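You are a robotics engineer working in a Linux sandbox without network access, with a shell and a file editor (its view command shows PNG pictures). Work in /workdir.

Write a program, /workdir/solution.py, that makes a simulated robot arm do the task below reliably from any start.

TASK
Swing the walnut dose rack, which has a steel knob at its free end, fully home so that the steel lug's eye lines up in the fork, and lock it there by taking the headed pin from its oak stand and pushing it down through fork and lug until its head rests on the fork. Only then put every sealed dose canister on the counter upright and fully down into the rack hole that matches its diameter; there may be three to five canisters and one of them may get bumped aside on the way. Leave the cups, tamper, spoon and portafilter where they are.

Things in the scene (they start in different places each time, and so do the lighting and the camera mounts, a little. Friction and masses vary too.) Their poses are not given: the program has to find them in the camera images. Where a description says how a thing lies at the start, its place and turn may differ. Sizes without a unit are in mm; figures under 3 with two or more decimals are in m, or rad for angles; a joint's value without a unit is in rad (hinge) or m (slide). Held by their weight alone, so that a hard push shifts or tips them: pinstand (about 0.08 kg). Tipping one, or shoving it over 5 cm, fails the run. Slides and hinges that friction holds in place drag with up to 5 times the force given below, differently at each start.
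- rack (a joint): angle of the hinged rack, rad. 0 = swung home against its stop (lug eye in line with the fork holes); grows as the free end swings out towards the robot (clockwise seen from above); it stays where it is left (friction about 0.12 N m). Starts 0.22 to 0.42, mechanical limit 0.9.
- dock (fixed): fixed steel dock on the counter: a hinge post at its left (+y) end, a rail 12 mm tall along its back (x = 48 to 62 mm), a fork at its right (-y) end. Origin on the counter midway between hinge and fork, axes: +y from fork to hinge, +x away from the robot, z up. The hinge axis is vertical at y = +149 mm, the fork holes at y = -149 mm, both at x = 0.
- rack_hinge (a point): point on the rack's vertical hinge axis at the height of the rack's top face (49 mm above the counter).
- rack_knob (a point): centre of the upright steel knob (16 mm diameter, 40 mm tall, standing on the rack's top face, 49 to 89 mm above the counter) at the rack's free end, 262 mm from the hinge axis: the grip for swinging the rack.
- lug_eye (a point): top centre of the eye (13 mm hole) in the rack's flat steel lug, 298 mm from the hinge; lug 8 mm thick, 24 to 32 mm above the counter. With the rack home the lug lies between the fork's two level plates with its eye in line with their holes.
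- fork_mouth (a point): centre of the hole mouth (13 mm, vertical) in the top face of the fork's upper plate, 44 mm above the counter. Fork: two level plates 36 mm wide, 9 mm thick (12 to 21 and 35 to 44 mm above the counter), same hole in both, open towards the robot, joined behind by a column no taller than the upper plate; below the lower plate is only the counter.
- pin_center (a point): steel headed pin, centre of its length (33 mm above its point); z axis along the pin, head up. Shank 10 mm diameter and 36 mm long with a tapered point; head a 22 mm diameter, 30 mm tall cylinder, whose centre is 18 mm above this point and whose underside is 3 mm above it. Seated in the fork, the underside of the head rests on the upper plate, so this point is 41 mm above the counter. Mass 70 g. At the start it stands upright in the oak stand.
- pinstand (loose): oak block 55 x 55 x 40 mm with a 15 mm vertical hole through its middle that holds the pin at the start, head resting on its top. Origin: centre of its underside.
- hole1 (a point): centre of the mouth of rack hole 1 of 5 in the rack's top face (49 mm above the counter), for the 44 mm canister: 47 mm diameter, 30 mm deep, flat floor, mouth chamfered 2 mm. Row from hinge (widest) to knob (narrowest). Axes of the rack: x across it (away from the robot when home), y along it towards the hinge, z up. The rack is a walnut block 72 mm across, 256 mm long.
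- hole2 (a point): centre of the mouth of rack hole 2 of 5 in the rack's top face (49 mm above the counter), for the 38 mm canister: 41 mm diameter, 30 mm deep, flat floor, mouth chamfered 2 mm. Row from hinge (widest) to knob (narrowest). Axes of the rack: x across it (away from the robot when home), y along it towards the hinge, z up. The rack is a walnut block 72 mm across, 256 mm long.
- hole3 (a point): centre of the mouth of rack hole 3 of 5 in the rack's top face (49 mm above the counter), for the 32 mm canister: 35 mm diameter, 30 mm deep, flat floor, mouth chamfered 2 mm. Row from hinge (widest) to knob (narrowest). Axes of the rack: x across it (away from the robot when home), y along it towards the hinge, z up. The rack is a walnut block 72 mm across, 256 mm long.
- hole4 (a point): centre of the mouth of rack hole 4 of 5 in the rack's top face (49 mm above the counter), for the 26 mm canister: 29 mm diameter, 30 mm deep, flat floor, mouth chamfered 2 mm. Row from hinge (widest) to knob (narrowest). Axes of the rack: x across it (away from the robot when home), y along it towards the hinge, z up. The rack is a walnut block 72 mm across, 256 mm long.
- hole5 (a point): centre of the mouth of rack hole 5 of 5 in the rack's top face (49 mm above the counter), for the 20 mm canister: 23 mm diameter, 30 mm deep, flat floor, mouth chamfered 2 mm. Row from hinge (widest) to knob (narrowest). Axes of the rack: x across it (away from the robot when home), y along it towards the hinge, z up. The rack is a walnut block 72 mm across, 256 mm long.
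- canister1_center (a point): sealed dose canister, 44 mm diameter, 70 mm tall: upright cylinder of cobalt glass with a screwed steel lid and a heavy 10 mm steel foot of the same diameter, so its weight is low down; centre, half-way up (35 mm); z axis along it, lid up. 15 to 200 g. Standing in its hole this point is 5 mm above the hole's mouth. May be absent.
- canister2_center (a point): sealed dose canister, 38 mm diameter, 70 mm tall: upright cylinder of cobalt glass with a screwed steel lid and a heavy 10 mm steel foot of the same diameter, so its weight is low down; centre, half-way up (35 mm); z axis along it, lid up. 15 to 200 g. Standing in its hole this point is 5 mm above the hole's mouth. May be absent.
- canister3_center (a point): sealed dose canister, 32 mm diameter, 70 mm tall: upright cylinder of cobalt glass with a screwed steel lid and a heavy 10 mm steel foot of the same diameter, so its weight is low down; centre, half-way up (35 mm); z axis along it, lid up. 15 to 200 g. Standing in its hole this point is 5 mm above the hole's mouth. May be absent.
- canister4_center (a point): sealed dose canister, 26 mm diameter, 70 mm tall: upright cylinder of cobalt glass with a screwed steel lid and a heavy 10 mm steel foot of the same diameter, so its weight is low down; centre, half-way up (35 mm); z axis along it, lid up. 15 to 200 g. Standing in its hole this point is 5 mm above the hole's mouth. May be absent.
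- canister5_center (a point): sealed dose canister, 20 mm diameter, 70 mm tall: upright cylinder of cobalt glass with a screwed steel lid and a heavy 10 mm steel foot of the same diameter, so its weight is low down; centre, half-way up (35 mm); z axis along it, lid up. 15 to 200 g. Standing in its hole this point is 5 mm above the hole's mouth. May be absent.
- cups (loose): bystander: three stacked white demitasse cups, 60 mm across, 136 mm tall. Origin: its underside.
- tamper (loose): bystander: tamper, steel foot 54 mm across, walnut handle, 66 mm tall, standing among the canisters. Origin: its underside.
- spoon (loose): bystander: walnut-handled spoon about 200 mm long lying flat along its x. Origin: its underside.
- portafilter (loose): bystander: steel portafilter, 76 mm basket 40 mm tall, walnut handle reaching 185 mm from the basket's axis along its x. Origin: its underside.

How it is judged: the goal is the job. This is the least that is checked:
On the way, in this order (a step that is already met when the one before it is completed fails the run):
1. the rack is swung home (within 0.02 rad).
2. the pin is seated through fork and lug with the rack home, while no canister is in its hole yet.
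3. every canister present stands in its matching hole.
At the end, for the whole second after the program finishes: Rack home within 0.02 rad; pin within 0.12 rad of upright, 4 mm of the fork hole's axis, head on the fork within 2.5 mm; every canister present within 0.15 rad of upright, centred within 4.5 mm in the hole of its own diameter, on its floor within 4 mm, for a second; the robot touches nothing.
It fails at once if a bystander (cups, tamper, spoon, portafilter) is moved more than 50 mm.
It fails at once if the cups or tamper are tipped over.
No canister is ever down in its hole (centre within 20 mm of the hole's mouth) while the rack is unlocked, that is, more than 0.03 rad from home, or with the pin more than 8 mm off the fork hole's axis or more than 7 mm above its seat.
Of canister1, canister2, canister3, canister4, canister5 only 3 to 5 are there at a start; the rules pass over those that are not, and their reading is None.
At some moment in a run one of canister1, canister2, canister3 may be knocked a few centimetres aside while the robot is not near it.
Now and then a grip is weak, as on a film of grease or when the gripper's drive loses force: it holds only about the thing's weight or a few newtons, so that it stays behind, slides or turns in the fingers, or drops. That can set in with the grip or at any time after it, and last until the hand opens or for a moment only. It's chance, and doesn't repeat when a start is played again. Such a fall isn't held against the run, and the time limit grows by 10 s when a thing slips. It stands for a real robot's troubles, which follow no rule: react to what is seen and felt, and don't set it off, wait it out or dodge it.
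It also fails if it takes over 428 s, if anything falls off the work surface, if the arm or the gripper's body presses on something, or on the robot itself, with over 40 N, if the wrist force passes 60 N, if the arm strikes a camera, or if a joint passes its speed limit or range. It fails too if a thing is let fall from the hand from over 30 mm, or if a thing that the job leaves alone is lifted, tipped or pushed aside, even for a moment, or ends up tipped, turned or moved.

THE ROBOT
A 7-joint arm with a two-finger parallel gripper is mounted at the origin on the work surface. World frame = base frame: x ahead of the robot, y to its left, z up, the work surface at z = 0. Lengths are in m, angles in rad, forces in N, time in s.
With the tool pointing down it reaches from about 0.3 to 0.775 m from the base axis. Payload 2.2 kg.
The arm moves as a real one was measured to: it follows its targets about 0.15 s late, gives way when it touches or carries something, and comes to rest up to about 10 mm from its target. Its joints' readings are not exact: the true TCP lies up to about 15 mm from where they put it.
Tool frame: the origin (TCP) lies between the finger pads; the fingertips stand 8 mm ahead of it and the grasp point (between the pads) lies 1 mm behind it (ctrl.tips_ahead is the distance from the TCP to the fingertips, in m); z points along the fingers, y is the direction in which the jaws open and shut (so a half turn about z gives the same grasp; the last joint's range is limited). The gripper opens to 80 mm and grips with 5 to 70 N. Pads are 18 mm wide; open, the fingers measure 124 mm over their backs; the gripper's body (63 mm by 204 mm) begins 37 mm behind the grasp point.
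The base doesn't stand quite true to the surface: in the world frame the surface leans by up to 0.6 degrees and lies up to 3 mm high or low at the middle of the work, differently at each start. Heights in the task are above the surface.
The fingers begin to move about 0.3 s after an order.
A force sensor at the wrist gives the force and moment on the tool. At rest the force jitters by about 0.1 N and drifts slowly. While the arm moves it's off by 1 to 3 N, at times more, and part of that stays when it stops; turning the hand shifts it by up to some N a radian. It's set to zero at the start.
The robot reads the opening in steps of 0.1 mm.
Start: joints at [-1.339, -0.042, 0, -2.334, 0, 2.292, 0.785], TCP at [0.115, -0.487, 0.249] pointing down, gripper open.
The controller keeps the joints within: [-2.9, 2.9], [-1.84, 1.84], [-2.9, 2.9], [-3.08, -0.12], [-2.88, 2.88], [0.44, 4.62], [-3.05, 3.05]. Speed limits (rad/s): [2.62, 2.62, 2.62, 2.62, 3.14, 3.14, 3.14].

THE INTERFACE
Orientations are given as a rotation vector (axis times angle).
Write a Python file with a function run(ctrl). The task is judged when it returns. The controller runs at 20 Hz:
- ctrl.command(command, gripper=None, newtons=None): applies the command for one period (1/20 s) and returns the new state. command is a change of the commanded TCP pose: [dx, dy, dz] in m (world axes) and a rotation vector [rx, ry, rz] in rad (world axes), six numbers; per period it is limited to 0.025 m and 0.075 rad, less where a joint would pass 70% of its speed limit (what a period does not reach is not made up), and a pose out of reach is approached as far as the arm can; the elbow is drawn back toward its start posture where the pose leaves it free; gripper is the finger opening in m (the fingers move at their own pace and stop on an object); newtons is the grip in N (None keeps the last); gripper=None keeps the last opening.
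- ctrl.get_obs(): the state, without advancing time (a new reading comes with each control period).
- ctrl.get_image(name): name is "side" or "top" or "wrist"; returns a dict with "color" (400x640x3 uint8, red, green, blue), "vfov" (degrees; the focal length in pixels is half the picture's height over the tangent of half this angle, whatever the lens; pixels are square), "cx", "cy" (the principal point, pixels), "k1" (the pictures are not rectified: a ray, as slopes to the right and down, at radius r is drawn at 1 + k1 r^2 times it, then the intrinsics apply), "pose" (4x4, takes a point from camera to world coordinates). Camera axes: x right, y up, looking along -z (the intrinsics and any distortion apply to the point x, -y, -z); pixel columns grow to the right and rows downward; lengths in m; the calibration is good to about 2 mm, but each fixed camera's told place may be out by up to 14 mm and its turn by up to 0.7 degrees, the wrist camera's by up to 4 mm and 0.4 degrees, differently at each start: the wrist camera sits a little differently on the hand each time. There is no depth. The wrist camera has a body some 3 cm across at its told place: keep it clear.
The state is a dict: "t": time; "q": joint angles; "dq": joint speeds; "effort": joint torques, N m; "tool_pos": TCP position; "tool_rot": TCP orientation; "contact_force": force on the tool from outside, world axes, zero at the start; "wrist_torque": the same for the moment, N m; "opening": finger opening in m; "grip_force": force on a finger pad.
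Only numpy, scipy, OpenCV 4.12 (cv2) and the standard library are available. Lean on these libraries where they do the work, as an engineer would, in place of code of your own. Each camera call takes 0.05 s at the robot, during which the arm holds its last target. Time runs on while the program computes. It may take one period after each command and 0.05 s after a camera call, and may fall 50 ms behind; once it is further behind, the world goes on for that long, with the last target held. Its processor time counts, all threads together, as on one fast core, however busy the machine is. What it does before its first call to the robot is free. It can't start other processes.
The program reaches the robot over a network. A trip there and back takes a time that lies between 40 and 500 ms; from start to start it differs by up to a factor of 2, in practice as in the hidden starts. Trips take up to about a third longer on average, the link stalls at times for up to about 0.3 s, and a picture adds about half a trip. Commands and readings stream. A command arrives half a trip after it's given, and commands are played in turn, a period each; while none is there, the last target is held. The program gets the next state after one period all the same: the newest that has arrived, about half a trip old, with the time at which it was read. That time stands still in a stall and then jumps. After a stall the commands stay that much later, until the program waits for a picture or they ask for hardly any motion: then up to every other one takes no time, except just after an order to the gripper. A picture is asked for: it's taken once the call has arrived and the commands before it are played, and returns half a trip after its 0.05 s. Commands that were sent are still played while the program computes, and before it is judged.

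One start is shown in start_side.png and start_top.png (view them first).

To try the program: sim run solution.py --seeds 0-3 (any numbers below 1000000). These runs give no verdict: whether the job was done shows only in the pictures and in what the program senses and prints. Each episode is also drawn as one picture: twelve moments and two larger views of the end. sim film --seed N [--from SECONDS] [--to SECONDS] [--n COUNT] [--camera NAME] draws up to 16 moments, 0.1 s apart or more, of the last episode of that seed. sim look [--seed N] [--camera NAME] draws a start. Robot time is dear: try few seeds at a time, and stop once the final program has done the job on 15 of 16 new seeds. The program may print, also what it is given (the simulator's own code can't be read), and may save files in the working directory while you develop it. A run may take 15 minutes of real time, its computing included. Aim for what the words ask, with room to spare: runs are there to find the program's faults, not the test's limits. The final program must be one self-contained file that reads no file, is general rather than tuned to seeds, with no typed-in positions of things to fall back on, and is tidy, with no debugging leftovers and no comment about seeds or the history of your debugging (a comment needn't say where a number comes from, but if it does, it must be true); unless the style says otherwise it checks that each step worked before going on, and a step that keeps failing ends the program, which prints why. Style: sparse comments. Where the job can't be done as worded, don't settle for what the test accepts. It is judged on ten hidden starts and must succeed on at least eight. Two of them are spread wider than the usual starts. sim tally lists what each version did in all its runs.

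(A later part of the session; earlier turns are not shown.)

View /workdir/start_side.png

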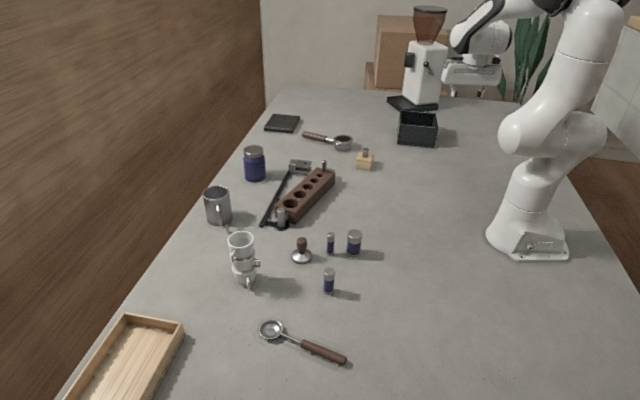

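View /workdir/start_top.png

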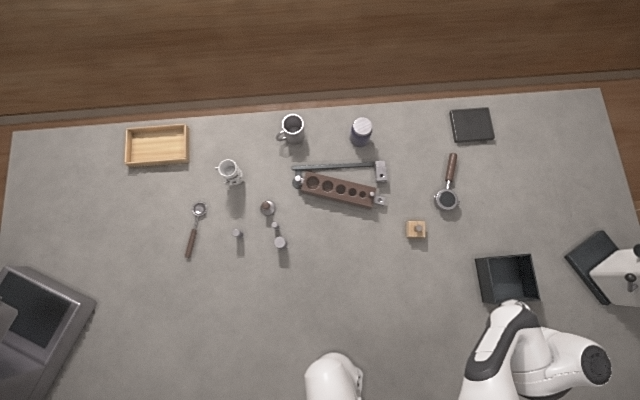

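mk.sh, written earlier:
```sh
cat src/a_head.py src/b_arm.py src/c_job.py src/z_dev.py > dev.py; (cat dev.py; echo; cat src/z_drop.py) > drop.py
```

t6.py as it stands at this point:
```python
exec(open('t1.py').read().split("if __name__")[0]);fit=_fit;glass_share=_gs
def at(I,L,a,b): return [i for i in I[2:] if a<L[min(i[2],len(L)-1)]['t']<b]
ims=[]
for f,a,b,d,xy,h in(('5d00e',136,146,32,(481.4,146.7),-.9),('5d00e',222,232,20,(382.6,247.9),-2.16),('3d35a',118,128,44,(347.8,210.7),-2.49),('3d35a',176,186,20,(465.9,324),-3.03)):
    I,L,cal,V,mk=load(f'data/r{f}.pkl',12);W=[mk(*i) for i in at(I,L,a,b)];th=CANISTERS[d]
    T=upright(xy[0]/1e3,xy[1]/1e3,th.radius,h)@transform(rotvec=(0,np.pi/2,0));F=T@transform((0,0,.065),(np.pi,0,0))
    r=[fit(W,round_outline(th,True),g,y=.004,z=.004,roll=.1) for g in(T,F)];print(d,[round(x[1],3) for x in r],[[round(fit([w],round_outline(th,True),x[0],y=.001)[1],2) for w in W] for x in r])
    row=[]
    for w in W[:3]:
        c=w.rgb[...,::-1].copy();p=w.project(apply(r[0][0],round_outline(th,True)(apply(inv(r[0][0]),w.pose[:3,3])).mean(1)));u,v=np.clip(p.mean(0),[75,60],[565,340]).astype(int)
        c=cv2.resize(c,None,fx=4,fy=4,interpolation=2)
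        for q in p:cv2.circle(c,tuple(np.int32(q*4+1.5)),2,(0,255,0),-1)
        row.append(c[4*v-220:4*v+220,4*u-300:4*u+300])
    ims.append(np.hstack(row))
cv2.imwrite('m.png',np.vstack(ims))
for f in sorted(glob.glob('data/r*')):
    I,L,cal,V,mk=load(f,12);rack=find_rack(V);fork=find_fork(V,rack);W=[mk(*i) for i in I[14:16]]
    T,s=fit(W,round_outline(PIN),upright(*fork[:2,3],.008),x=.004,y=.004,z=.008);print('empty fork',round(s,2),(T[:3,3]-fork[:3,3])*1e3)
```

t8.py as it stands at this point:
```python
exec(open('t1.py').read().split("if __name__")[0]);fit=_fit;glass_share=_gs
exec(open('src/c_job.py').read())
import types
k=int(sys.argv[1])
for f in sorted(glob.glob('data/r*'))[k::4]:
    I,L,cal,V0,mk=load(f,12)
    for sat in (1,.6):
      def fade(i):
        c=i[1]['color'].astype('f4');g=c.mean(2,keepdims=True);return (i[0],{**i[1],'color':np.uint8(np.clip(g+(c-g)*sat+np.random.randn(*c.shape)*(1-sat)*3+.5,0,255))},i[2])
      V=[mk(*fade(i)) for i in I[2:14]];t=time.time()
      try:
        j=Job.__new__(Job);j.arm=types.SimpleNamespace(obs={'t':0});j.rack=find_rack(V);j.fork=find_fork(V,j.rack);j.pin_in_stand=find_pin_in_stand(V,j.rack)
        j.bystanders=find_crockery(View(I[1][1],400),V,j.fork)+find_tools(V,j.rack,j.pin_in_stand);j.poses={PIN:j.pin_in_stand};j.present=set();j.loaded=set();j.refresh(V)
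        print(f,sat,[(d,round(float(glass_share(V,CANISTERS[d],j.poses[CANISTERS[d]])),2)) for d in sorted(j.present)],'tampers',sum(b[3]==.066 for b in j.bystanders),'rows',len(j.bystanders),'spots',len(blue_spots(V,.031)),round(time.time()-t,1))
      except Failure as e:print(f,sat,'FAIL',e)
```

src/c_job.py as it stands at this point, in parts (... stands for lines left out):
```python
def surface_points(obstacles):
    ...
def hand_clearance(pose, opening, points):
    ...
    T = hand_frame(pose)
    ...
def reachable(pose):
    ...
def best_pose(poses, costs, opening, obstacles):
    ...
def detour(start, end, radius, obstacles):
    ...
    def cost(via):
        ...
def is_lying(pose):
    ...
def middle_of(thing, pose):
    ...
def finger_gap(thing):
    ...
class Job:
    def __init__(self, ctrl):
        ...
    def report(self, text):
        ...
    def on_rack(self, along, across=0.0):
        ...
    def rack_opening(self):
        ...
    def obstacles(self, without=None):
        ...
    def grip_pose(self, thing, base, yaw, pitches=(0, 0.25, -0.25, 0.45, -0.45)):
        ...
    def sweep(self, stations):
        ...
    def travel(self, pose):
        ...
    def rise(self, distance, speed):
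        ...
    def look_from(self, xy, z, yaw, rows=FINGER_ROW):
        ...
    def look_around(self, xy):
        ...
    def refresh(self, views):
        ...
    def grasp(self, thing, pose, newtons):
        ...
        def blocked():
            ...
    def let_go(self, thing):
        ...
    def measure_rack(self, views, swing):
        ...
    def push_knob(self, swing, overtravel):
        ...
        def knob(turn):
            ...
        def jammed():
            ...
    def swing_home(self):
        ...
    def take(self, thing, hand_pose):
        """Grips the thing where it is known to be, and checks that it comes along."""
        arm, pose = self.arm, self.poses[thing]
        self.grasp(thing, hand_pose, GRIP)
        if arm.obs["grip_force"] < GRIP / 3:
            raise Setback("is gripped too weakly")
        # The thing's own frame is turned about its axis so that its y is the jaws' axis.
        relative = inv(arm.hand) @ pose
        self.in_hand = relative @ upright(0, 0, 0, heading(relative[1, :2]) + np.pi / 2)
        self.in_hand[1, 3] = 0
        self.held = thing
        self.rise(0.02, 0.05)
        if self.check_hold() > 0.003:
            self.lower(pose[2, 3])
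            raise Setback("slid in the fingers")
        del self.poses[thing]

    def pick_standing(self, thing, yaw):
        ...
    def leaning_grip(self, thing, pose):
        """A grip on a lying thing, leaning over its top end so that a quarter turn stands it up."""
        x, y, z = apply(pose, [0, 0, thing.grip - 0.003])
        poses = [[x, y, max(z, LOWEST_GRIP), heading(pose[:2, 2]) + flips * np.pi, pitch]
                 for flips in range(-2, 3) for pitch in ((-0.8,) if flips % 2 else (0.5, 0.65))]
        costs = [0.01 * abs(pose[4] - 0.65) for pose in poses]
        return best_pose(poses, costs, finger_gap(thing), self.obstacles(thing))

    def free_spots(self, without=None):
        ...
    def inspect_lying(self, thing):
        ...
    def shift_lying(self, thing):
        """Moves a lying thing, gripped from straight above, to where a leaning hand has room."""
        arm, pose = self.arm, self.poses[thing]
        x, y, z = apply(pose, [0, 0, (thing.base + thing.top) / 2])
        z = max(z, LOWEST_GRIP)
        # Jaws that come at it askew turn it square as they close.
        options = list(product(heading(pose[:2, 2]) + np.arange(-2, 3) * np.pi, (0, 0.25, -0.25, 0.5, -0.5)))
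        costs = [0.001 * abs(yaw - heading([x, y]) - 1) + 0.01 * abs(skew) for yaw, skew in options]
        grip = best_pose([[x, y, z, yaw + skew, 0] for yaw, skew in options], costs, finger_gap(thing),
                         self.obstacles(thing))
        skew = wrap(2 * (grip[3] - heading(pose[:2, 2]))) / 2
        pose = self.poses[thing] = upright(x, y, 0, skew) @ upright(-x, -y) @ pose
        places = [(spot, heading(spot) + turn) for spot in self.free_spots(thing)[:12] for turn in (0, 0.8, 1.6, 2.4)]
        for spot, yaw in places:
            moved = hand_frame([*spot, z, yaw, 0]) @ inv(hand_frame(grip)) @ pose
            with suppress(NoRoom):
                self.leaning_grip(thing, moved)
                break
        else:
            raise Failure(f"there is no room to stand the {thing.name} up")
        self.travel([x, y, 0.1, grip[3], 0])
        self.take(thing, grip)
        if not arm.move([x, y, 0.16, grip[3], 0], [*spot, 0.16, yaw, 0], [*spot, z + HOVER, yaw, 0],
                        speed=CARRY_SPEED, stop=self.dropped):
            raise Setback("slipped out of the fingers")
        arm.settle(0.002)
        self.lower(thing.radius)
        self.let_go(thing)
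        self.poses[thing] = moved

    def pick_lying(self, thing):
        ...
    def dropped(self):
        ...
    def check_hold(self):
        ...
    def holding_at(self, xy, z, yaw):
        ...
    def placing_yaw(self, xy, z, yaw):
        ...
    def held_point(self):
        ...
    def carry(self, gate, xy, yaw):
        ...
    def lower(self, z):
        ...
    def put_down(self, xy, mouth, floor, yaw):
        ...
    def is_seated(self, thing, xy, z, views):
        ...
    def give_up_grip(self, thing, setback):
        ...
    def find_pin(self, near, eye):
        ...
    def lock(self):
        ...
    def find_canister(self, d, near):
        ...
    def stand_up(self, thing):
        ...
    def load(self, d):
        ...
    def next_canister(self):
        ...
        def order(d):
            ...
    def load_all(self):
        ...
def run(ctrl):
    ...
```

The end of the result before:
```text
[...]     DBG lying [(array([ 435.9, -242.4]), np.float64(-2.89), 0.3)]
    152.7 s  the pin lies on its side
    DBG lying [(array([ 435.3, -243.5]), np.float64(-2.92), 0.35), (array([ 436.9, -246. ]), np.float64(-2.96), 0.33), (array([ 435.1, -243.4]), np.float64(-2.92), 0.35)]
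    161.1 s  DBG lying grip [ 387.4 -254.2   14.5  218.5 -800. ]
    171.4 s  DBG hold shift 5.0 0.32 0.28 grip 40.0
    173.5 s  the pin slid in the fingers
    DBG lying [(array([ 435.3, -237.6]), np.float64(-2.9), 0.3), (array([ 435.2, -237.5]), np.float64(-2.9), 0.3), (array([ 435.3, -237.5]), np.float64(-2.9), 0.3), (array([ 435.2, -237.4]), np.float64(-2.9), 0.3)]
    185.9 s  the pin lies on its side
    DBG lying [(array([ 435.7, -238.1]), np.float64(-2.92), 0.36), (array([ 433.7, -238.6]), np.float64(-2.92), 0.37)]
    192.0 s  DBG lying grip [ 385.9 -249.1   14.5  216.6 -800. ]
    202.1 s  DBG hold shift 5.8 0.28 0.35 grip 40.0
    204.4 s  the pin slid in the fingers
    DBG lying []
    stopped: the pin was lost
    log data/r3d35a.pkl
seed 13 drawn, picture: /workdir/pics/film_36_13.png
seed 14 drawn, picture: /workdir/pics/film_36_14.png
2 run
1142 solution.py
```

```bash
cd /workdir; cat > t6.py <<'E'
exec(open('t1.py').read().split("if __name__")[0]);fit=_fit;glass_share=_gs
I,L,cal,V,mk=load('data/r3d35a.pkl',12)
def at(t): return mk(*min(I[2:],key=lambda i:abs(L[min(i[2],len(L)-1)]['t']-t)),395)
T=upright(.4359,-.2497,.011,-2.93)@transform(rotvec=(0,np.pi/2,0));row=[]
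for t,P in((129.1,T),(138.1,upright(0,0,.02)@T)):
    w=at(t);c=cv2.resize(w.rgb[...,::-1].copy(),None,fx=3,fy=3,interpolation=2);p=w.project(apply(P,round_outline(PIN,True)(apply(inv(P),w.pose[:3,3])).mean(1)))
    for q in p:cv2.circle(c,tuple(np.int32(q*3+1)),2,(0,255,0),-1)
    u,v=np.clip(p.mean(0),[120,100],[520,300]).astype(int);row.append(c[3*v-300:3*v+300,3*u-360:3*u+360])
cv2.imwrite('m.png',np.hstack(row))
for o in [o for o in L if 134<o['t']<140][::6]: print(round(o['t'],1),(cal.hand(o['q'])[:3,3]*1e3).round(1),round(o['opening']*1e3,1),o['contact_force'].round(1))
E
python3 t6.py
```

View /workdir/m.png

```text
calibrated on 1458 patches, median error 0.13 mm
134.0 [ 386.5 -259.3   47.1] 40.0 [ 0.5  0.3 -0.5]
134.3 [ 386.9 -259.5   34.9] 40.0 [ 0.2 -0.  -0.1]
134.6 [ 387.3 -259.6   23.3] 40.0 [ 0.6  0.5 -0. ]
134.9 [ 388.  -260.1   14. ] 40.0 [-0.1 -0.6 -0.6]
135.2 [ 388.6 -260.7   13.9] 40.0 [-0.1 -0.3 -0.3]
135.5 [ 389.  -260.1   13.8] 40.0 [-0.1 -0.3 -0.3]
135.8 [ 388.9 -260.1   13.7] 32.3 [-0.  -0.2 -0.2]
136.1 [ 388.2 -261.1   13.9] 20.2 [ 0.1 -0.3 -0.2]
136.4 [ 388.1 -261.1   13.9] 20.2 [ 0.3 -0.1 -0.2]
136.7 [ 388.2 -261.    14. ] 20.2 [ 0.1 -0.4 -1.1]
137.0 [ 389.5 -261.6   22. ] 20.2 [ 0.  -0.3 -1. ]
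137.3 [ 388.9 -261.2   34.6] 20.2 [ 0.1 -0.2 -0.8]
138.2 [ 388.1 -258.5   34. ] 20.2 [ 0.2 -0.3 -1. ]
138.5 [ 388.1 -258.6   34. ] 20.2 [ 0.1 -0.4 -0.7]
138.7 [ 387.2 -259.8   33.2] 20.2 [-0.5 -0.4 -0.8]
139.1 [ 387.3 -259.7   28.2] 20.2 [ 0.2 -0.7 -0.9]
139.4 [ 387.5 -259.6   24.7] 20.2 [-0.4 -0.4 -0.8]
139.7 [ 387.7 -259.5   21.1] 20.2 [ 0.1 -0.3 -0.8]
140.0 [ 388.  -259.3   17.4] 20.2 [-0.2 -0.3 -0.5]
```

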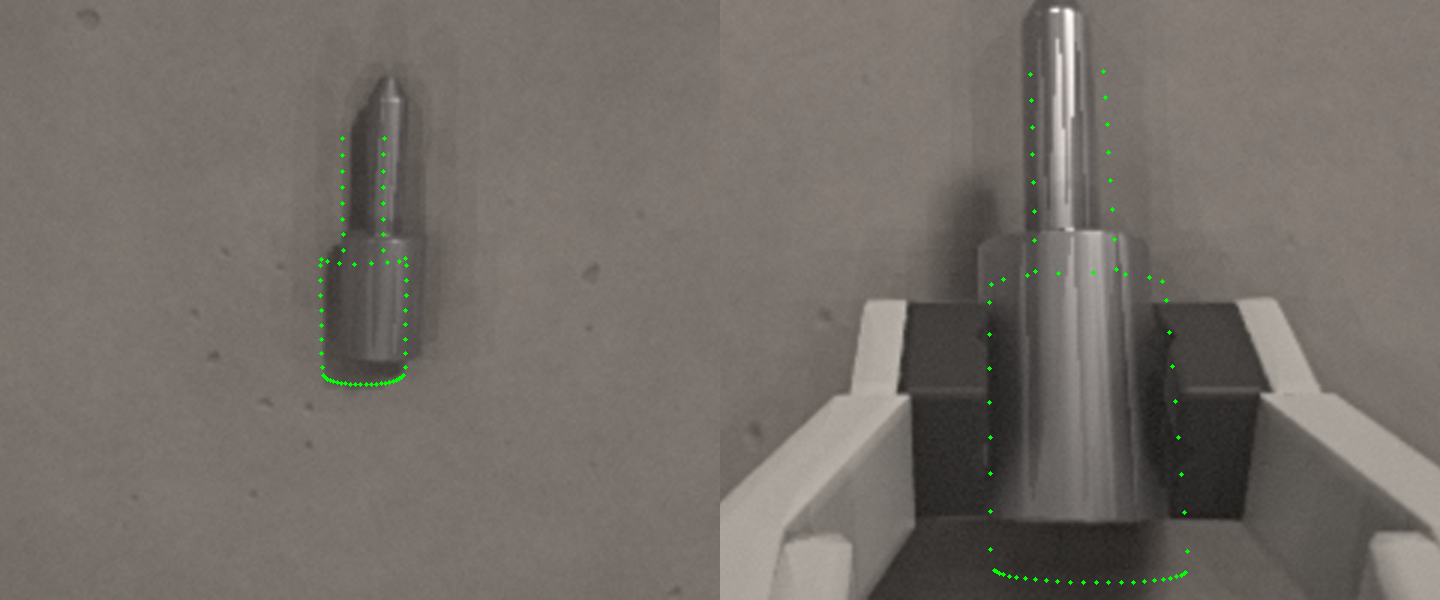

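```bash
cd /workdir; python3 - <<'E'
s=open('src/c_job.py').read()
i=s.index("        # The thing's own frame is turned");j=s.index("        self.held = thing\n")
s=s[:i]+'''        # The jaws centre the thing and square it up, which leaves its place and turn between them.
        relative = inv(arm.hand) @ pose
        self.in_hand = transform(relative[:3, 3] * [1, 0, 1], (0, np.arctan2(relative[0, 2], relative[2, 2]), 0))
'''+s[j:]
s=s.replace("if self.check_hold() > 0.003:","if self.check_hold() > 0.003 and not is_lying(pose):")
s=s.replace("        z = max(z, LOWEST_GRIP)\n","        z = max(z, LOWEST_GRIP + 0.0015)\n")
open('src/c_job.py','w').write(s)
E
sh mk.sh; sed 's/^DROPS=.*/DROPS={1:28}/' drop.py > d2.py; sim run d2.py --seeds 13-14 | grep -v "DBG \(pick\|hold shift 0\.\|lowered gap -\?0\|lying \[\)"
```

```text
seed 13: ran (105.87 s, 7.34 s of it while the program computed)
  peaks (forces smoothed over 0.04 s; joint_speed as a share of its limit): {'wrist_N': 2.19, 'joint_speed': 0.39}
  printed:
    calibrated on 1680 patches, median error 0.12 mm
     47.9 s  found canisters [20, 32, 38], rack open by 0.234 rad
     73.4 s  rack is -0.0005 rad from home
     85.9 s  the pin slipped out of the fingers
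     95.4 s  the pin lies on its side
    stopped: no room for the hand near [0.645, -0.251, 0.016]
    log data/r5d00e.pkl
seed 14: ran (146.01 s, 7.99 s of it while the program computed)
  peaks (forces smoothed over 0.04 s; joint_speed as a share of its limit): {'wrist_N': 3.62, 'joint_speed': 0.39}
  printed:
    calibrated on 1458 patches, median error 0.13 mm
     46.4 s  found canisters [20, 32, 44], rack open by 0.348 rad
     73.1 s  rack is -0.0001 rad from home
     87.2 s  the pin slipped out of the fingers
     96.5 s  the pin lies on its side
    128.3 s  DBG lowered gap -1.1 [-0.7  0.4  2.9]
    133.5 s  DBG lying grip [ 385.9 -263.5   14.5 -608.1  500. ]
    stopped: no room for the hand near [0.584, -0.205, 0.058]
    log data/r3d35a.pkl
seed 13 drawn, picture: /workdir/pics/film_38_13.png
seed 14 drawn, picture: /workdir/pics/film_38_14.png
2 run
```

```bash
cd /workdir; sed -i 's/thing.grip - 0.003\]/thing.grip + 0.004]/' src/c_job.py; sh mk.sh; sed 's/^DROPS=.*/DROPS={1:28}/' drop.py > d2.py;  sed 's/^DROPS=.*/DROPS={1:34,4:40}/' drop.py > d1.py; sim run d2.py --seeds 14 > o1.txt & sim run d1.py --seeds 16 > o2.txt; wait; cat o1.txt o2.txt | grep -v "DBG \(pick\|hold shift 0\.\|lowered gap -\?0\|lying \[\)"
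```

```bash
cd /workdir; cat solution.py | sed -n 1,560p
```

```text
seed 14: ran (103.35 s, 6.62 s of it while the program computed)
  peaks (forces smoothed over 0.04 s; joint_speed as a share of its limit): {'wrist_N': 2.29, 'joint_speed': 0.39}
  printed:
    calibrated on 1458 patches, median error 0.13 mm
     46.4 s  found canisters [20, 32, 44], rack open by 0.348 rad
     72.5 s  rack is -0.0006 rad from home
     85.2 s  the pin slipped out of the fingers
     94.5 s  the pin lies on its side
    stopped: no room for the hand near [0.711, -0.314, 0.016]
    log data/r3d35a.pkl
seed 14 drawn, picture: /workdir/pics/film_40_14.png
1 run
seed 16: ran (311.43 s, 24.23 s of it while the program computed)
  peaks (forces smoothed over 0.04 s; joint_speed as a share of its limit): {'wrist_N': 6.17, 'joint_speed': 0.52}
  printed:
    calibrated on 1748 patches, median error 0.12 mm
     42.6 s  found canisters [26, 32, 44], rack open by 0.345 rad
     68.4 s  rack is 0.0001 rad from home
     80.9 s  the pin slipped out of the fingers
     89.1 s  the pin lies on its side
     98.4 s  DBG lying grip [ 523.  -247.4   14.5  892.4 -800. ]
    108.5 s  the pin could not be reached
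    120.1 s  the pin lies on its side
    129.6 s  the pin is not where it was
    137.8 s  the pin lies on its side
    147.5 s  DBG lying grip [ 522.8 -247.2   14.5  906.3 -800. ]
    182.2 s  DBG seated pin [0.9 0.4 0.9] 0.43
    182.2 s  pin seated
    212.5 s  DBG seated 26 mm canister [-0.5 -0.4  0. ] 0.46
    212.5 s  26 mm canister loaded
    228.5 s  the 44 mm canister slipped out of the fingers
    237.6 s  DBG seated 44 mm canister [-8.7  5.9 -7.6] 0.31
    253.9 s  DBG hold shift 6.0 0.43 0.45 grip 40.0
    265.5 s  DBG seated 44 mm canister [-0.1  0.4  0. ] 0.51
    265.5 s  44 mm canister loaded
    295.7 s  DBG seated 32 mm canister [-0.4  0.   0. ] 0.50
    295.7 s  32 mm canister loaded
    309.9 s  done: rack locked, canisters [26, 32, 44] loaded
    log data/r1d334.pkl
seed 16 drawn, picture: /workdir/pics/film_39_16.png
1 run
```

```text
"""Swing the dose rack home, pin it, and load the canisters.

A sweep of the wrist camera calibrates the joint offsets, the camera mount and the counter's
lean from the counter's speckle. All poses are then in a frame with the counter at z = 0, and
things are located by fitting their outlines to image edges. A hand pose is
(x, y, z, yaw, pitch): at zero yaw and pitch the fingers point down with the camera towards +x.
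"""
from collections import Counter, deque, namedtuple
from contextlib import suppress
from itertools import product

import cv2
import numpy as np
from numpy.linalg import inv, norm
from scipy.ndimage import uniform_filter1d
from scipy.optimize import least_squares, minimize
from scipy.spatial.distance import cdist
from scipy.spatial.transform import Rotation

cv2.setNumThreads(1)

DT = 0.05
LINKS = [(0, .333, 0), (0, 0, -1), (0, .316, 1), (.0825, 0, 1), (-.0825, .384, -1), (0, 0, 1), (.088, 0, 1)]
FLANGE, TCP = 0.107, 0.2096
JOINT_STIFFNESS = np.diag([40., 30, 50, 25, 35, 25, 10])
FLANGE_STIFFNESS = np.diag([750., 750, 750, 15, 15, 15])
JOINT_FRICTION = np.array([.5, 1.4, .45, .68, .72, .85, .34])
JOINT_TOLERANCE = np.array([4, 4, 4, 5, 10, 10, 15]) * 1e-4
TRIM_INPUT = np.array([0.002] * 3 + [0.015] * 3)
TURN_RATES = np.array([1.1, 0.5])

# Rack frame: origin on the counter under the hinge, x along the rack to its free end.
RACK_TOP, RACK_HALF_WIDTH, RACK_ENDS = 0.049, 0.036, (0.020, 0.276)
HOLE_ALONG = {44: 0.053, 38: 0.107, 32: 0.155, 26: 0.197, 20: 0.233}
HOLE_FLOOR = 0.019
KNOB_ALONG, EYE_ALONG = 0.262, 0.298
FORK_TOP, STAND_TOP, CUPS_TOP, LOW_THINGS = 0.044, 0.040, 0.136, 0.03

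# Heights along a round thing from its lowest point: its body runs from `base` to `top`,
# shows edges at `rings`, and is held at `grip`. Below the body is a shank of radius `shank`.
Round = namedtuple("Round", "name radius base top rings grip shank")
KNOB = Round("knob", 0.008, RACK_TOP, 0.089, (), 0.071, 0)
PIN = Round("pin", 0.011, 0.036, 0.066, (0.036,), 0.052, 0.005)
CANISTERS = {d: Round(f"{d} mm canister", d / 2000, 0, 0.070, (0.013, 0.052), 0.056, 0) for d in HOLE_ALONG}

GRIP, FINGER_PLAY, AMPLE_ROOM, LOWEST_GRIP = 40, 0.018, 0.012, 0.0145
TRAVEL_HEIGHT, CARRY_HEIGHT, CARRY_SPEED, HOVER = 0.19, 0.078, 0.1, 0.01

# Azimuth, radius, height, yaw relative to the azimuth, pitch.
SWEEP = [(-0.88, 0.55, 0.28, -1.2, 0), (-0.68, 0.57, 0.27, -1.3, 0), (-0.42, 0.55, 0.20, -1.1, 0),
         (-0.40, 0.57, 0.26, -0.2, 0), (-0.10, 0.60, 0.23, 0.0, 0.3), (-0.20, 0.54, 0.19, 0.8, 0),
         (-0.20, 0.52, 0.26, 1.5, -0.3), (0.10, 0.55, 0.27, 1.6, 0), (0.35, 0.56, 0.28, 1.6, 0),
         (0.60, 0.56, 0.28, 1.6, 0), (0.88, 0.53, 0.28, 1.6, 0), (0.55, 0.53, 0.27, 2.4, 0)]

FINGER_ROW = 290
MAP_CORNER, MAP_SIZE = np.array([0.2, -0.62]), np.array([0.72, 1.28])


class Failure(Exception):
    """Ends the program."""


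class NoRoom(Failure):
    """The hand fits in none of the poses on offer."""


class Setback(Exception):
    """Calls for a fresh look and another try."""


def transform(xyz=(0, 0, 0), rotvec=(0, 0, 0)):
    T = np.eye(4)
    T[:3, :3] = Rotation.from_rotvec(rotvec).as_matrix()
    T[:3, 3] = xyz
    return T


def upright(x, y, z=0.0, yaw=0.0):
    return transform((x, y, z), (0, 0, yaw))


def hand_frame(pose):
    return transform(pose[:3], Rotation.from_euler("ZYX", [pose[3], pose[4], np.pi]).as_rotvec())


def apply(T, points):
    return np.asarray(points) @ T[:3, :3].T + T[:3, 3]


def twist(start, end):
    return np.r_[end[:3, 3] - start[:3, 3], Rotation.from_matrix(end[:3, :3] @ start[:3, :3].T).as_rotvec()]


def displaced(T, step):
    moved = transform(rotvec=step[3:]) @ T
    moved[:3, 3] = T[:3, 3] + step[:3]
    return moved


def heading(vector):
    return np.arctan2(vector[1], vector[0])


def direction(angle):
    return np.stack([np.cos(angle), np.sin(angle)], -1)


def wrap(angle):
    return (angle + np.pi) % (2 * np.pi) - np.pi


def joint_frames(q):
    T, frames = np.eye(4), []
    for (a, d, sa), c, s in zip(LINKS, np.cos(q), np.sin(q)):
        ca = 1 - abs(sa)
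        T = T @ [[c, -s, 0, a], [s * ca, c * ca, -sa, -sa * d], [s * sa, c * sa, ca, ca * d], [0, 0, 0, 1]]
        frames.append(T)
    return np.array(frames)


def forward(q):
    return joint_frames(q - [0, 0, 0, 0, 0, 0, np.pi / 4])[-1] @ transform((0, 0, TCP))


def jacobian(q, reach):
    """Jacobian of the point `reach` along the last joint's axis."""
    frames = joint_frames(q)
    axes, origins = frames[:, :3, 2], frames[:, :3, 3]
    return np.c_[np.cross(axes, origins[-1] + reach * axes[-1] - origins), axes].T


def sample(image, pixels):
    return cv2.remap(image, np.float32(pixels), None, cv2.INTER_LINEAR)


def blur(image, sigma):
    return cv2.GaussianBlur(image, (0, 0), sigma)


def warp_points(matrix, points):
    points = np.asarray(points, float)
    warped = cv2.perspectiveTransform(points.reshape(1, -1, points.shape[-1]), matrix)
    return warped.reshape(*points.shape[:-1], 2)


def map_to_counter(cells, step):
    return np.asarray(cells) * step + MAP_CORNER


class View:
    """One undistorted picture with its camera model, colour masks and edge fields."""

    def __init__(self, image, rows=FINGER_ROW, q=None):
        self.pose, self.rows, self.q = np.array(image["pose"]), rows, q
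        focal = len(image["color"]) / 2 / np.tan(np.radians(image["vfov"]) / 2)
        intrinsics = np.array([[focal, 0, image["cx"]], [0, focal, image["cy"]], [0, 0, 1]])
        self.lens = intrinsics * [1, -1, -1]
        log = np.log(cv2.undistort(image["color"], intrinsics, np.array([image["k1"], 0, 0, 0])) + np.float32(10))
        log -= np.median(log[::8, ::8].reshape(-1, 3), axis=0)
        channels = cv2.split(blur(log, 0.6))
        self.light = sum(channels) / 3
        red, blue = blur(channels[0] - channels[1], 1.0), blur(channels[2] - channels[1], 1.0)
        # Colours are faint in some lights; glass is also dark, so less blue will do where it is dark.
        self.blue = np.uint8(np.minimum(blue - red / 2 - 0.01, blue) > np.where(self.light < -0.25, 0.03, 0.06))
        self.wood = np.uint8((red > 0.025) & (red - blue > 0.06))
        # Doubled-angle form, so an edge counts whichever side is darker and clutter averages out.
        field, energy = 0, 1e-8
        for channel in channels:
            gx, gy = (cv2.Sobel(channel, cv2.CV_32F, *order, scale=1 / 14) for order in ((1, 0), (0, 1)))
            field, energy = field + cv2.merge([gy * gy - gx * gx, -2 * gx * gy]), energy + gx * gx + gy * gy
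        field /= (energy + 0.06 * np.sqrt(energy))[..., None]
        self.fine_edges, self.coarse_edges = blur(field, 0.6), blur(field, 2.0)

    def matrix(self):
        return self.lens @ inv(self.pose)[:3]

    def project(self, points):
        return warp_points(self.matrix(), points)

    def sees(self, pixels):
        u, v = pixels[..., 0], pixels[..., 1]
        return (u > 3) & (u < self.light.shape[1] - 4) & (v > 3) & (v < self.rows)

    def homography(self, z):
        return self.matrix() @ [[1, 0, 0], [0, 1, 0], [0, 0, z], [0, 0, 1]]

    def on_plane(self, pixels, z):
        return warp_points(inv(self.homography(z)), pixels)

    def overhead(self, image, z, step):
        """`image` redrawn as a map of the plane at height z; columns run along x."""
        cells = [[step, 0, MAP_CORNER[0]], [0, step, MAP_CORNER[1]], [0, 0, 1]]
        return cv2.warpPerspective(image[:self.rows], self.homography(z) @ cells, np.int32(MAP_SIZE / step).tolist(),
                                   flags=cv2.INTER_LINEAR | cv2.WARP_INVERSE_MAP)


class Calibration:
    """Offsets of joints 2 to 7, wrist camera mount error (6) and the counter's lean and height (3)."""
    SPREAD = np.r_[[0.015] * 6, [0.003] * 3, [0.004] * 3, 0.01, 0.01, 0.003]

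    def __init__(self, told_mount):
        self.told_mount = told_mount
        self.set(np.zeros(15))

    def set(self, values):
        self.offsets = np.r_[0, values[:6]]
        self.mount = transform(values[6:9], values[9:12]) @ self.told_mount
        self.level = transform((0.5, 0, values[14]), (*values[12:14], 0)) @ transform((-0.5, 0, 0))

    def hand(self, q):
        return self.level @ forward(q + self.offsets)

    def place(self, view):
        view.pose = self.hand(view.q) @ self.mount
        return view

    def solve(self, views):
        matches = speckle_matches(views)

        def residuals(values):
            self.set(values)
            to_counter = {view: inv(self.place(view).homography(0)) for view in views}
            gaps = [warp_points(to_counter[a], pa) - warp_points(to_counter[b], pb) for a, b, pa, pb in matches]
            gaps = np.concatenate(gaps).ravel() * 1000
            return np.r_[gaps / (1 + (gaps / 0.3) ** 2) ** 0.25, 0.2 * values / self.SPREAD]

        count = sum(len(match[2]) for match in matches)
        if count < 100:
            raise Failure("too little counter texture to calibrate on")
        values = least_squares(residuals, np.zeros(15), x_scale=self.SPREAD, ftol=1e-5).x
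        error = np.median(abs(residuals(values)))
        print(f"calibrated on {count} patches, median error {error:.2f} mm")
        if error > 0.5:
            raise Failure("the calibration does not fit the pictures")


def speckle_matches(views, step=0.001, half=16, search=24):
    """Pixels that show the same patch of bare counter, for pairs of views."""
    maps, usable = [], []
    for view in views:
        detail = blur(view.light, 0.5) - blur(view.light, 4)
        bare = np.uint8(blur(abs(detail), 3) < 0.03) & (1 - (view.wood | view.blue))
        maps.append(view.overhead(np.uint8(np.clip(detail * 1200 + 128, 0, 255)), 0, step))
        usable.append(cv2.erode(view.overhead(bare, 0, step), np.ones((2 * half + 7,) * 2)))
    wide, pairs = half + search, {}
    for r in range(wide, maps[0].shape[0] - wide - 1, 22):
        for c in range(wide, maps[0].shape[1] - wide - 1, 22):
            seen = [k for k, mask in enumerate(usable) if mask[r, c]]
            for a, b in zip(seen, seen[1:] + seen[:len(seen) > 2]):
                score = cv2.matchTemplate(maps[b][r - wide:r + wide + 1, c - wide:c + wide + 1],
                                          maps[a][r - half:r + half + 1, c - half:c + half + 1],
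                                          cv2.TM_CCOEFF_NORMED)
                _, best, _, (j, i) = cv2.minMaxLoc(score)
                if best > 0.6 and 0 < min(i, j) and max(i, j) < 2 * search:
                    low, high = score[[i, i - 1], [j - 1, j]], score[[i, i + 1], [j + 1, j]]
                    shift = np.array([j, i]) - search + (low - high) / (2 * (low + high - 2 * best) - 1e-6)
                    pairs.setdefault((views[a], views[b]), []).append([[c, r], [c, r] + shift])
    points = {pair: map_to_counter(cells, step) for pair, cells in pairs.items()}
    return [(a, b, warp_points(a.homography(0), xy[:, 0]), warp_points(b.homography(0), xy[:, 1]))
            for (a, b), xy in points.items()]


def strokes(points):
    return np.stack([points[:-1], points[1:]], 1)


def arc(radius, z, x=0.0, middle=0.0, half=np.pi, count=24):
    angles = middle + np.linspace(-half, half, count + 1)
    radius = radius / np.cos(half / count)
    return strokes(np.c_[radius * direction(angles) + [x, 0], np.full(count + 1, z)])


def rod(xy, z0, z1):
    return strokes(np.linspace([*xy, z0], [*xy, z1], 9))


def rectangle(x0, x1, half_width, z, pitch=0.008):
    corners = np.array([[x0, -half_width, z], [x1, -half_width, z], [x1, half_width, z], [x0, half_width, z]])
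    return np.concatenate([strokes(np.linspace(a, b, int(norm(b - a) / pitch) + 2))
                           for a, b in zip(corners, np.roll(corners, -1, 0))])


def rack_outline(_eye):
    holes = [arc(d / 2000 + 0.0015, RACK_TOP - 0.0005, along, count=16) for d, along in HOLE_ALONG.items()]
    return np.concatenate(holes + [rectangle(*RACK_ENDS, RACK_HALF_WIDTH, RACK_TOP)])


def fork_outline(_eye):
    plate = apply(upright(0, 0, 0, np.pi / 2), rectangle(-0.018, 0.056, 0.018, FORK_TOP, 0.006))
    return np.concatenate([plate, arc(0.007, FORK_TOP, count=16)])


def round_outline(thing, whole=False):
    """The edges of a round thing that show from `eye`, a point in its own frame."""
    def outline(eye):
        facing = heading(eye)
        half = np.arccos(min(thing.radius / norm(eye[:2]), 1))
        parts = [arc(thing.radius - 0.0006, thing.top, 0, facing, np.pi if eye[2] > thing.top else max(half, 0.6))]
        if half > 0.6:
            rings = {*thing.rings, thing.base} if whole else thing.rings
            parts += [arc(thing.radius - 0.0003, z, 0, facing, half, 8) for z in rings]
            for side in direction(facing + np.array([-half, half])):
                parts.append(rod(side * (thing.radius - 0.0002), thing.base, thing.top))
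                if whole and thing.shank:
                    parts.append(rod(side * thing.shank, 0.006, thing.base))
        return np.concatenate(parts)
    return outline


def fit(views, outline, guess, **spans):
    """Best pose near `guess` and its edge score. Spans: x, y, z, roll, pitch, yaw in the thing's frame."""
    free = [("x", "y", "z", "roll", "pitch", "yaw").index(name) for name in spans]
    models = [(view, outline(apply(inv(guess), view.pose[:3, 3]))) for view in views]
    models = [(view, model[view.sees(view.project(apply(guess, model.mean(1))))]) for view, model in models]
    models = [(view, model) for view, model in models if len(model) >= 12]
    if not models:
        return guess, 0.0
    size = max(norm(model, axis=-1).max() for _, model in models)
    units = np.array([0.002] * 3 + [0.003 / size] * 3)[free]

    def poses(steps):
        values = np.zeros((len(steps), 6))
        values[:, free] = steps * units
        T = np.tile(np.eye(4), (len(steps), 1, 1))
        T[:, :3, :3], T[:, :3, 3] = Rotation.from_rotvec(values[:, 3:]).as_matrix(), values[:, :3]
        return guess @ T

    def score(steps, edges):
        T, total = poses(steps), 0
        for view, model in models:
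            M = np.float32(view.matrix() @ T)
            u, v, w = np.moveaxis(M[..., :3] @ np.float32(model.reshape(-1, 3).T) + M[..., 3:], 1, 0)
            u, v = u / w, v / w
            du, dv = u[:, 1::2] - u[:, ::2], v[:, 1::2] - v[:, ::2]
            field = cv2.remap(getattr(view, edges), u[:, ::2] + du / 2, v[:, ::2] + dv / 2, cv2.INTER_LINEAR)
            agreement = field[..., 0] * (du * du - dv * dv) + field[..., 1] * 2 * du * dv
            total = total + (agreement / (du * du + dv * dv + 1e-9)).sum(1)
        return total / sum(len(model) for _, model in models)

    axes = [np.arange(-n, n + 1) for n in np.ceil(np.array(list(spans.values())) / units)]
    steps = np.stack(np.meshgrid(*axes), -1).reshape(-1, len(free))
    batches = np.array_split(steps, len(steps) // 200 + 1)
    best = steps[np.argmax(np.concatenate([score(batch, "coarse_edges") for batch in batches]))]
    result = minimize(lambda s: -score(s[None], "fine_edges")[0], best, method="Nelder-Mead", options={
        "initial_simplex": np.vstack([best, best + 0.4 * np.eye(len(free))]), "xatol": 0.03, "fatol": 1e-3})
    return poses(result.x[None])[0], -result.fun


def best_fit(fits):
    return max(fits, key=lambda found: found[1], default=(None, 0))


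def wooden_things(views, z, step=0.002):
    """Point sets of the places at height z that look wooden from all sides, largest first."""
    hits = sum(view.overhead(view.wood, z, step) for view in views)
    looks = sum(view.overhead(np.ones_like(view.wood), z, step) for view in views)
    solid = cv2.morphologyEx(np.uint8((hits > 0.7 * looks) & (looks >= 2)), cv2.MORPH_OPEN, np.ones((3, 3)))
    count, labels = cv2.connectedComponents(solid)
    return sorted((map_to_counter(np.argwhere(labels.T == k), step) for k in range(1, count)), key=len, reverse=True)


def off_rack(rack, points):
    """Distance of points on the counter from the rack's footprint."""
    local = (points - rack[:2, 3]) @ rack[:2, :2]
    return norm(np.maximum(abs(local - [np.mean(RACK_ENDS), 0]) - [np.ptp(RACK_ENDS) / 2, RACK_HALF_WIDTH], 0), axis=-1)


def find_rack(views):
    for blob in wooden_things(views, RACK_TOP)[:1]:
        centre, (a, b), degrees = cv2.minAreaRect(np.float32(blob))
        angle = np.radians(degrees) + (np.pi / 2 if a < b else 0)
        angle += np.pi if np.sin(angle) > 0 else 0
        guess = upright(*(centre - np.mean(RACK_ENDS) * direction(angle)), 0, angle)
        rack, score = fit(views, rack_outline, guess, x=0.02, y=0.01, yaw=0.05)
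        if score > 0.25:
            return rack
    raise Failure("the rack was not found")


def find_fork(views, rack):
    def on_arc(eye):
        return fork_outline(eye) + [EYE_ALONG, 0, 0]
    swung, _ = fit(views, on_arc, rack @ upright(0, 0, 0, 0.45), yaw=0.42)
    fork, score = fit(views, fork_outline, swung @ upright(EYE_ALONG, 0), x=0.002, y=0.002)
    if score < 0.12:
        raise Failure("the fork was not found")
    return fork


def find_pin_in_stand(views, rack):
    """The pin is the round head that has wood all around it."""
    fits = []
    for blob in wooden_things(views, STAND_TOP - 0.008):
        blob = blob[off_rack(rack, blob) > 0.012]
        if len(blob) > 150:
            pin, score = fit(views, round_outline(PIN), upright(*blob.mean(0), STAND_TOP - PIN.base), x=0.024, y=0.024)
            around = pin[:2, 3] + 0.022 * direction(np.arange(0, 2 * np.pi, 0.4))
            fits.append((pin, score * np.mean(cdist(around, blob).min(1) < 0.004)))
    pin, score = best_fit(fits)
    if score < 0.15:
        raise Failure("the pin was not found in its stand")
    return pin


def find_crockery(top, views, fork, step=0.002):
    """Obstacles for the cups and for any mug or jar behind the dock, found by their round rims."""
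    def rim(radius, z):
        return lambda _eye: arc(radius, z)

    picture = top.overhead(np.uint8(np.clip(top.light * 150 + 128, 0, 255)), CUPS_TOP, step)
    rings = cv2.HoughCircles(picture, cv2.HOUGH_GRADIENT, 1, 20, param1=60, param2=8, minRadius=11, maxRadius=19)
    rings = [] if rings is None else [upright(*map_to_counter(ring[:2], step)) for ring in rings[0, :20]]
    fits = [fit(views, rim(0.029, CUPS_TOP), ring, x=0.03, y=0.03) for ring in rings]
    cups, score = best_fit(fits)
    if score < 0.3:
        raise Failure("the cups were not found")
    top_error = fit([top], rim(0.029, CUPS_TOP), cups, x=0.024, y=0.024)[0][:2, 3] - cups[:2, 3]
    obstacles = [(*cups[:2, 3], 0.046, CUPS_TOP)]
    for ring in rings:
        if apply(inv(fork), ring[:3, 3])[1] > 0.09 and norm(ring[:2, 3] - cups[:2, 3]) > 0.06:
            pot, score = fit([top], rim(0.032, 0.11), ring, x=0.02, y=0.02)
            if score > 0.3:
                obstacles.append((*(pot[:2, 3] - top_error), 0.042, 0.12))
    return obstacles


def find_tools(views, rack, pin):
    """Obstacles for the pin's stand, the tamper and the wooden handles lying on the counter."""
    def apart(xy):
        return off_rack(rack, xy) > 0.015 and norm(xy - pin[:2, 3]) > 0.05

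    obstacles = [(*pin[:2, 3], 0.038, STAND_TOP)]
    for blob in wooden_things(views, 0.058):
        if 40 < len(blob) < 400 and apart(blob.mean(0)):
            obstacles += [(*blob.mean(0), 0.019, 0.066), (*blob.mean(0), 0.03, LOW_THINGS)]
    handles = {tuple(np.round(xy / 0.015) * 0.015) for blob in wooden_things(views, 0.012) for xy in blob}
    return obstacles + [(*xy, 0.008, LOW_THINGS) for xy in np.reshape(list(handles), (-1, 2)) if apart(xy)]


def glass_share(views, thing, pose):
    """How much of the canister's glass band looks blue if it is at `pose`."""
    shares = []
    for view in views:
        eye = apply(inv(pose), view.pose[:3, 3])
        around = thing.radius * direction(heading(eye) + np.linspace(-0.7, 0.7, 5))
        pixels = view.project(apply(pose, [[[*xy, z] for xy in around] for z in np.linspace(0.018, 0.044, 4)]))
        if view.sees(pixels).all() and norm(eye[:2]) > thing.radius + 0.14 * abs(eye[2]):
            shares.append(sample(view.blue, pixels).mean())
    return np.mean(shares) if shares else 0.0


def blue_spots(views, z):
    """Where the blue patches of the views meet the height z, largest first."""
    spots = []
    for view in views:
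        _, _, stats, centres = cv2.connectedComponentsWithStats(view.blue[:view.rows])
        spots += [(area, view.on_plane(centre, z))
                  for area, centre in zip(stats[1:, cv2.CC_STAT_AREA], centres[1:]) if area > 50]
    return [xy for _, xy in sorted(spots, key=lambda spot: -spot[0]) if 0.25 < norm(xy) < 0.76]


def is_free(xy, radius, obstacles):
    return (norm(obstacles[:, :2] - xy, axis=1) - obstacles[:, 2]).min() > radius


def find_standing(views, sizes, obstacles):
    """Canisters of the given sizes upright on the counter, as {diameter: xy}."""
    found, tried = {}, []
    for spot in blue_spots(views, 0.031) if sizes else []:
        if not is_free(spot, 0, obstacles) or any(norm(spot - xy) < reach for xy, reach in tried):
            continue
        tried.append((spot, 0.012))
        fits = {d: fit(views, round_outline(thing), upright(*spot), x=thing.radius + 0.006, y=thing.radius + 0.006)
                for d, thing in CANISTERS.items()}
        d = max(fits, key=lambda k: fits[k][1])
        (pose, score), thing = fits[d], CANISTERS[d]
        if score > 0.22 and is_free(pose[:2, 3], 0, obstacles) and glass_share(views, thing, pose) > 0.35:
            tried.append((pose[:2, 3], thing.radius + 0.012))
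            if d in sizes and score > found.get(d, (None, 0))[1]:
                found[d] = pose[:2, 3], score
    return {d: xy for d, (xy, _) in found.items()}


def find_lying(views, thing, spots, span, obstacles):
    """Pose of a thing on its side with its middle within `span` of one of the spots, or None."""
    outline, middle = round_outline(thing, whole=True), thing.top / 2
    turned = transform(rotvec=(0, np.pi / 2, 0)) @ upright(0, 0, -middle)
    rough = [fit(views, outline, upright(*spot, thing.radius, yaw) @ turned, y=span, z=span)
             for spot in spots for yaw in np.arange(0, 2 * np.pi, 0.2)]
    rough = [found for found in rough if is_free(apply(found[0], [0, 0, middle])[:2], 0, obstacles)]
    fine = [fit(views, outline, pose, y=0.006, z=0.006, roll=0.15)
            for pose, _ in sorted(rough, key=lambda found: -found[1])[:8]]
    fine = [(pose, score) for pose, score in fine
            if (score > 0.3 if thing is PIN else score > 0.18 and glass_share(views, thing, pose) > 0.7)]
    return best_fit(fine)[0]


class Arm:
    """Calibrated motion with the joints' friction compensated."""

    def __init__(self, ctrl):
        self.ctrl = ctrl
        image = ctrl.get_image("wrist")
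        self.obs = ctrl.get_obs()
        self.sent = forward(self.obs["q"])
        self.calibration = Calibration(inv(self.sent) @ image["pose"])
        self.target = np.r_[self.sent[:3, 3], heading(self.sent[:2, 0]), 0.0]
        self.push, self.trim = np.zeros(7), np.zeros(6)
        self.still_for = np.zeros(5)
        self.forces = deque([np.zeros(3)], maxlen=3)
        self.tare = np.zeros(3)

    @property
    def hand(self):
        return self.calibration.hand(self.obs["q"])

    @property
    def force(self):
        return np.mean(self.forces, axis=0) - self.tare

    @property
    def error(self):
        return twist(self.hand, hand_frame(self.target))

    def zero_force(self):
        self.tare = np.mean(self.forces, axis=0)

    def step(self, target=None, learn=True, **gripper):
        target = self.target if target is None else np.array(target, float)
        self.still_for = (self.still_for + DT) * (abs(target - self.target) < 1e-9)
        self.target = target
        q, error = self.obs["q"], self.error
        J, flange = jacobian(q, TCP), jacobian(q, FLANGE)
        # Lead each joint by as much as its friction holds it back, in the way it has to turn.
        self.push += 0.4 * (np.clip(np.linalg.pinv(J) @ error / JOINT_TOLERANCE, -1, 1) - self.push)
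        stiffness = JOINT_STIFFNESS + flange.T @ FLANGE_STIFFNESS @ flange
        lead = J @ np.linalg.solve(stiffness, JOINT_FRICTION * self.push)
        if learn and self.still_for[[0, 1, 3, 4]].min() > 0.9:
            gains = 0.035 * np.array([1, 1, self.still_for[2] > 0.9, 1, 1, 1])
            limit = TRIM_INPUT * (10 if self.still_for.min() > 2 else 1)
            self.trim += gains * np.clip(error, -limit, limit)
        wanted = displaced(forward(q) @ inv(self.hand) @ hand_frame(target), lead + self.trim)
        command = twist(self.sent, wanted)
        command /= max(1, norm(command[:3]) / 0.02, norm(command[3:]) / 0.065)
        self.sent = displaced(self.sent, command)
        self.obs = self.ctrl.command(command, **gripper)
        self.forces.append(self.obs["contact_force"])

    def move(self, *waypoints, speed=0.25, stop=None):
        """Runs through the waypoints with a soft start and end; False if `stop()` ended it."""
        path = np.array([self.target, *waypoints], float)
        legs = np.diff(path, axis=0)
        durations = np.maximum(norm(legs[:, :3], axis=1) / speed, norm(legs[:, 3:] / TURN_RATES, axis=1))
        times = np.r_[0, np.cumsum(durations)]
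        clock = np.minimum(np.arange(0, times[-1] + DT, DT), times[-1])
        ramp = 4 + int(speed * 24)
        points = np.array([np.interp(clock, times, column) for column in path.T]).T
        points = np.pad(points, ((ramp // 2, ramp // 2), (0, 0)), "edge")
        for point in uniform_filter1d(points, ramp, axis=0, mode="nearest"):
            self.step(point, learn=not stop or norm(self.force) < 3)
```

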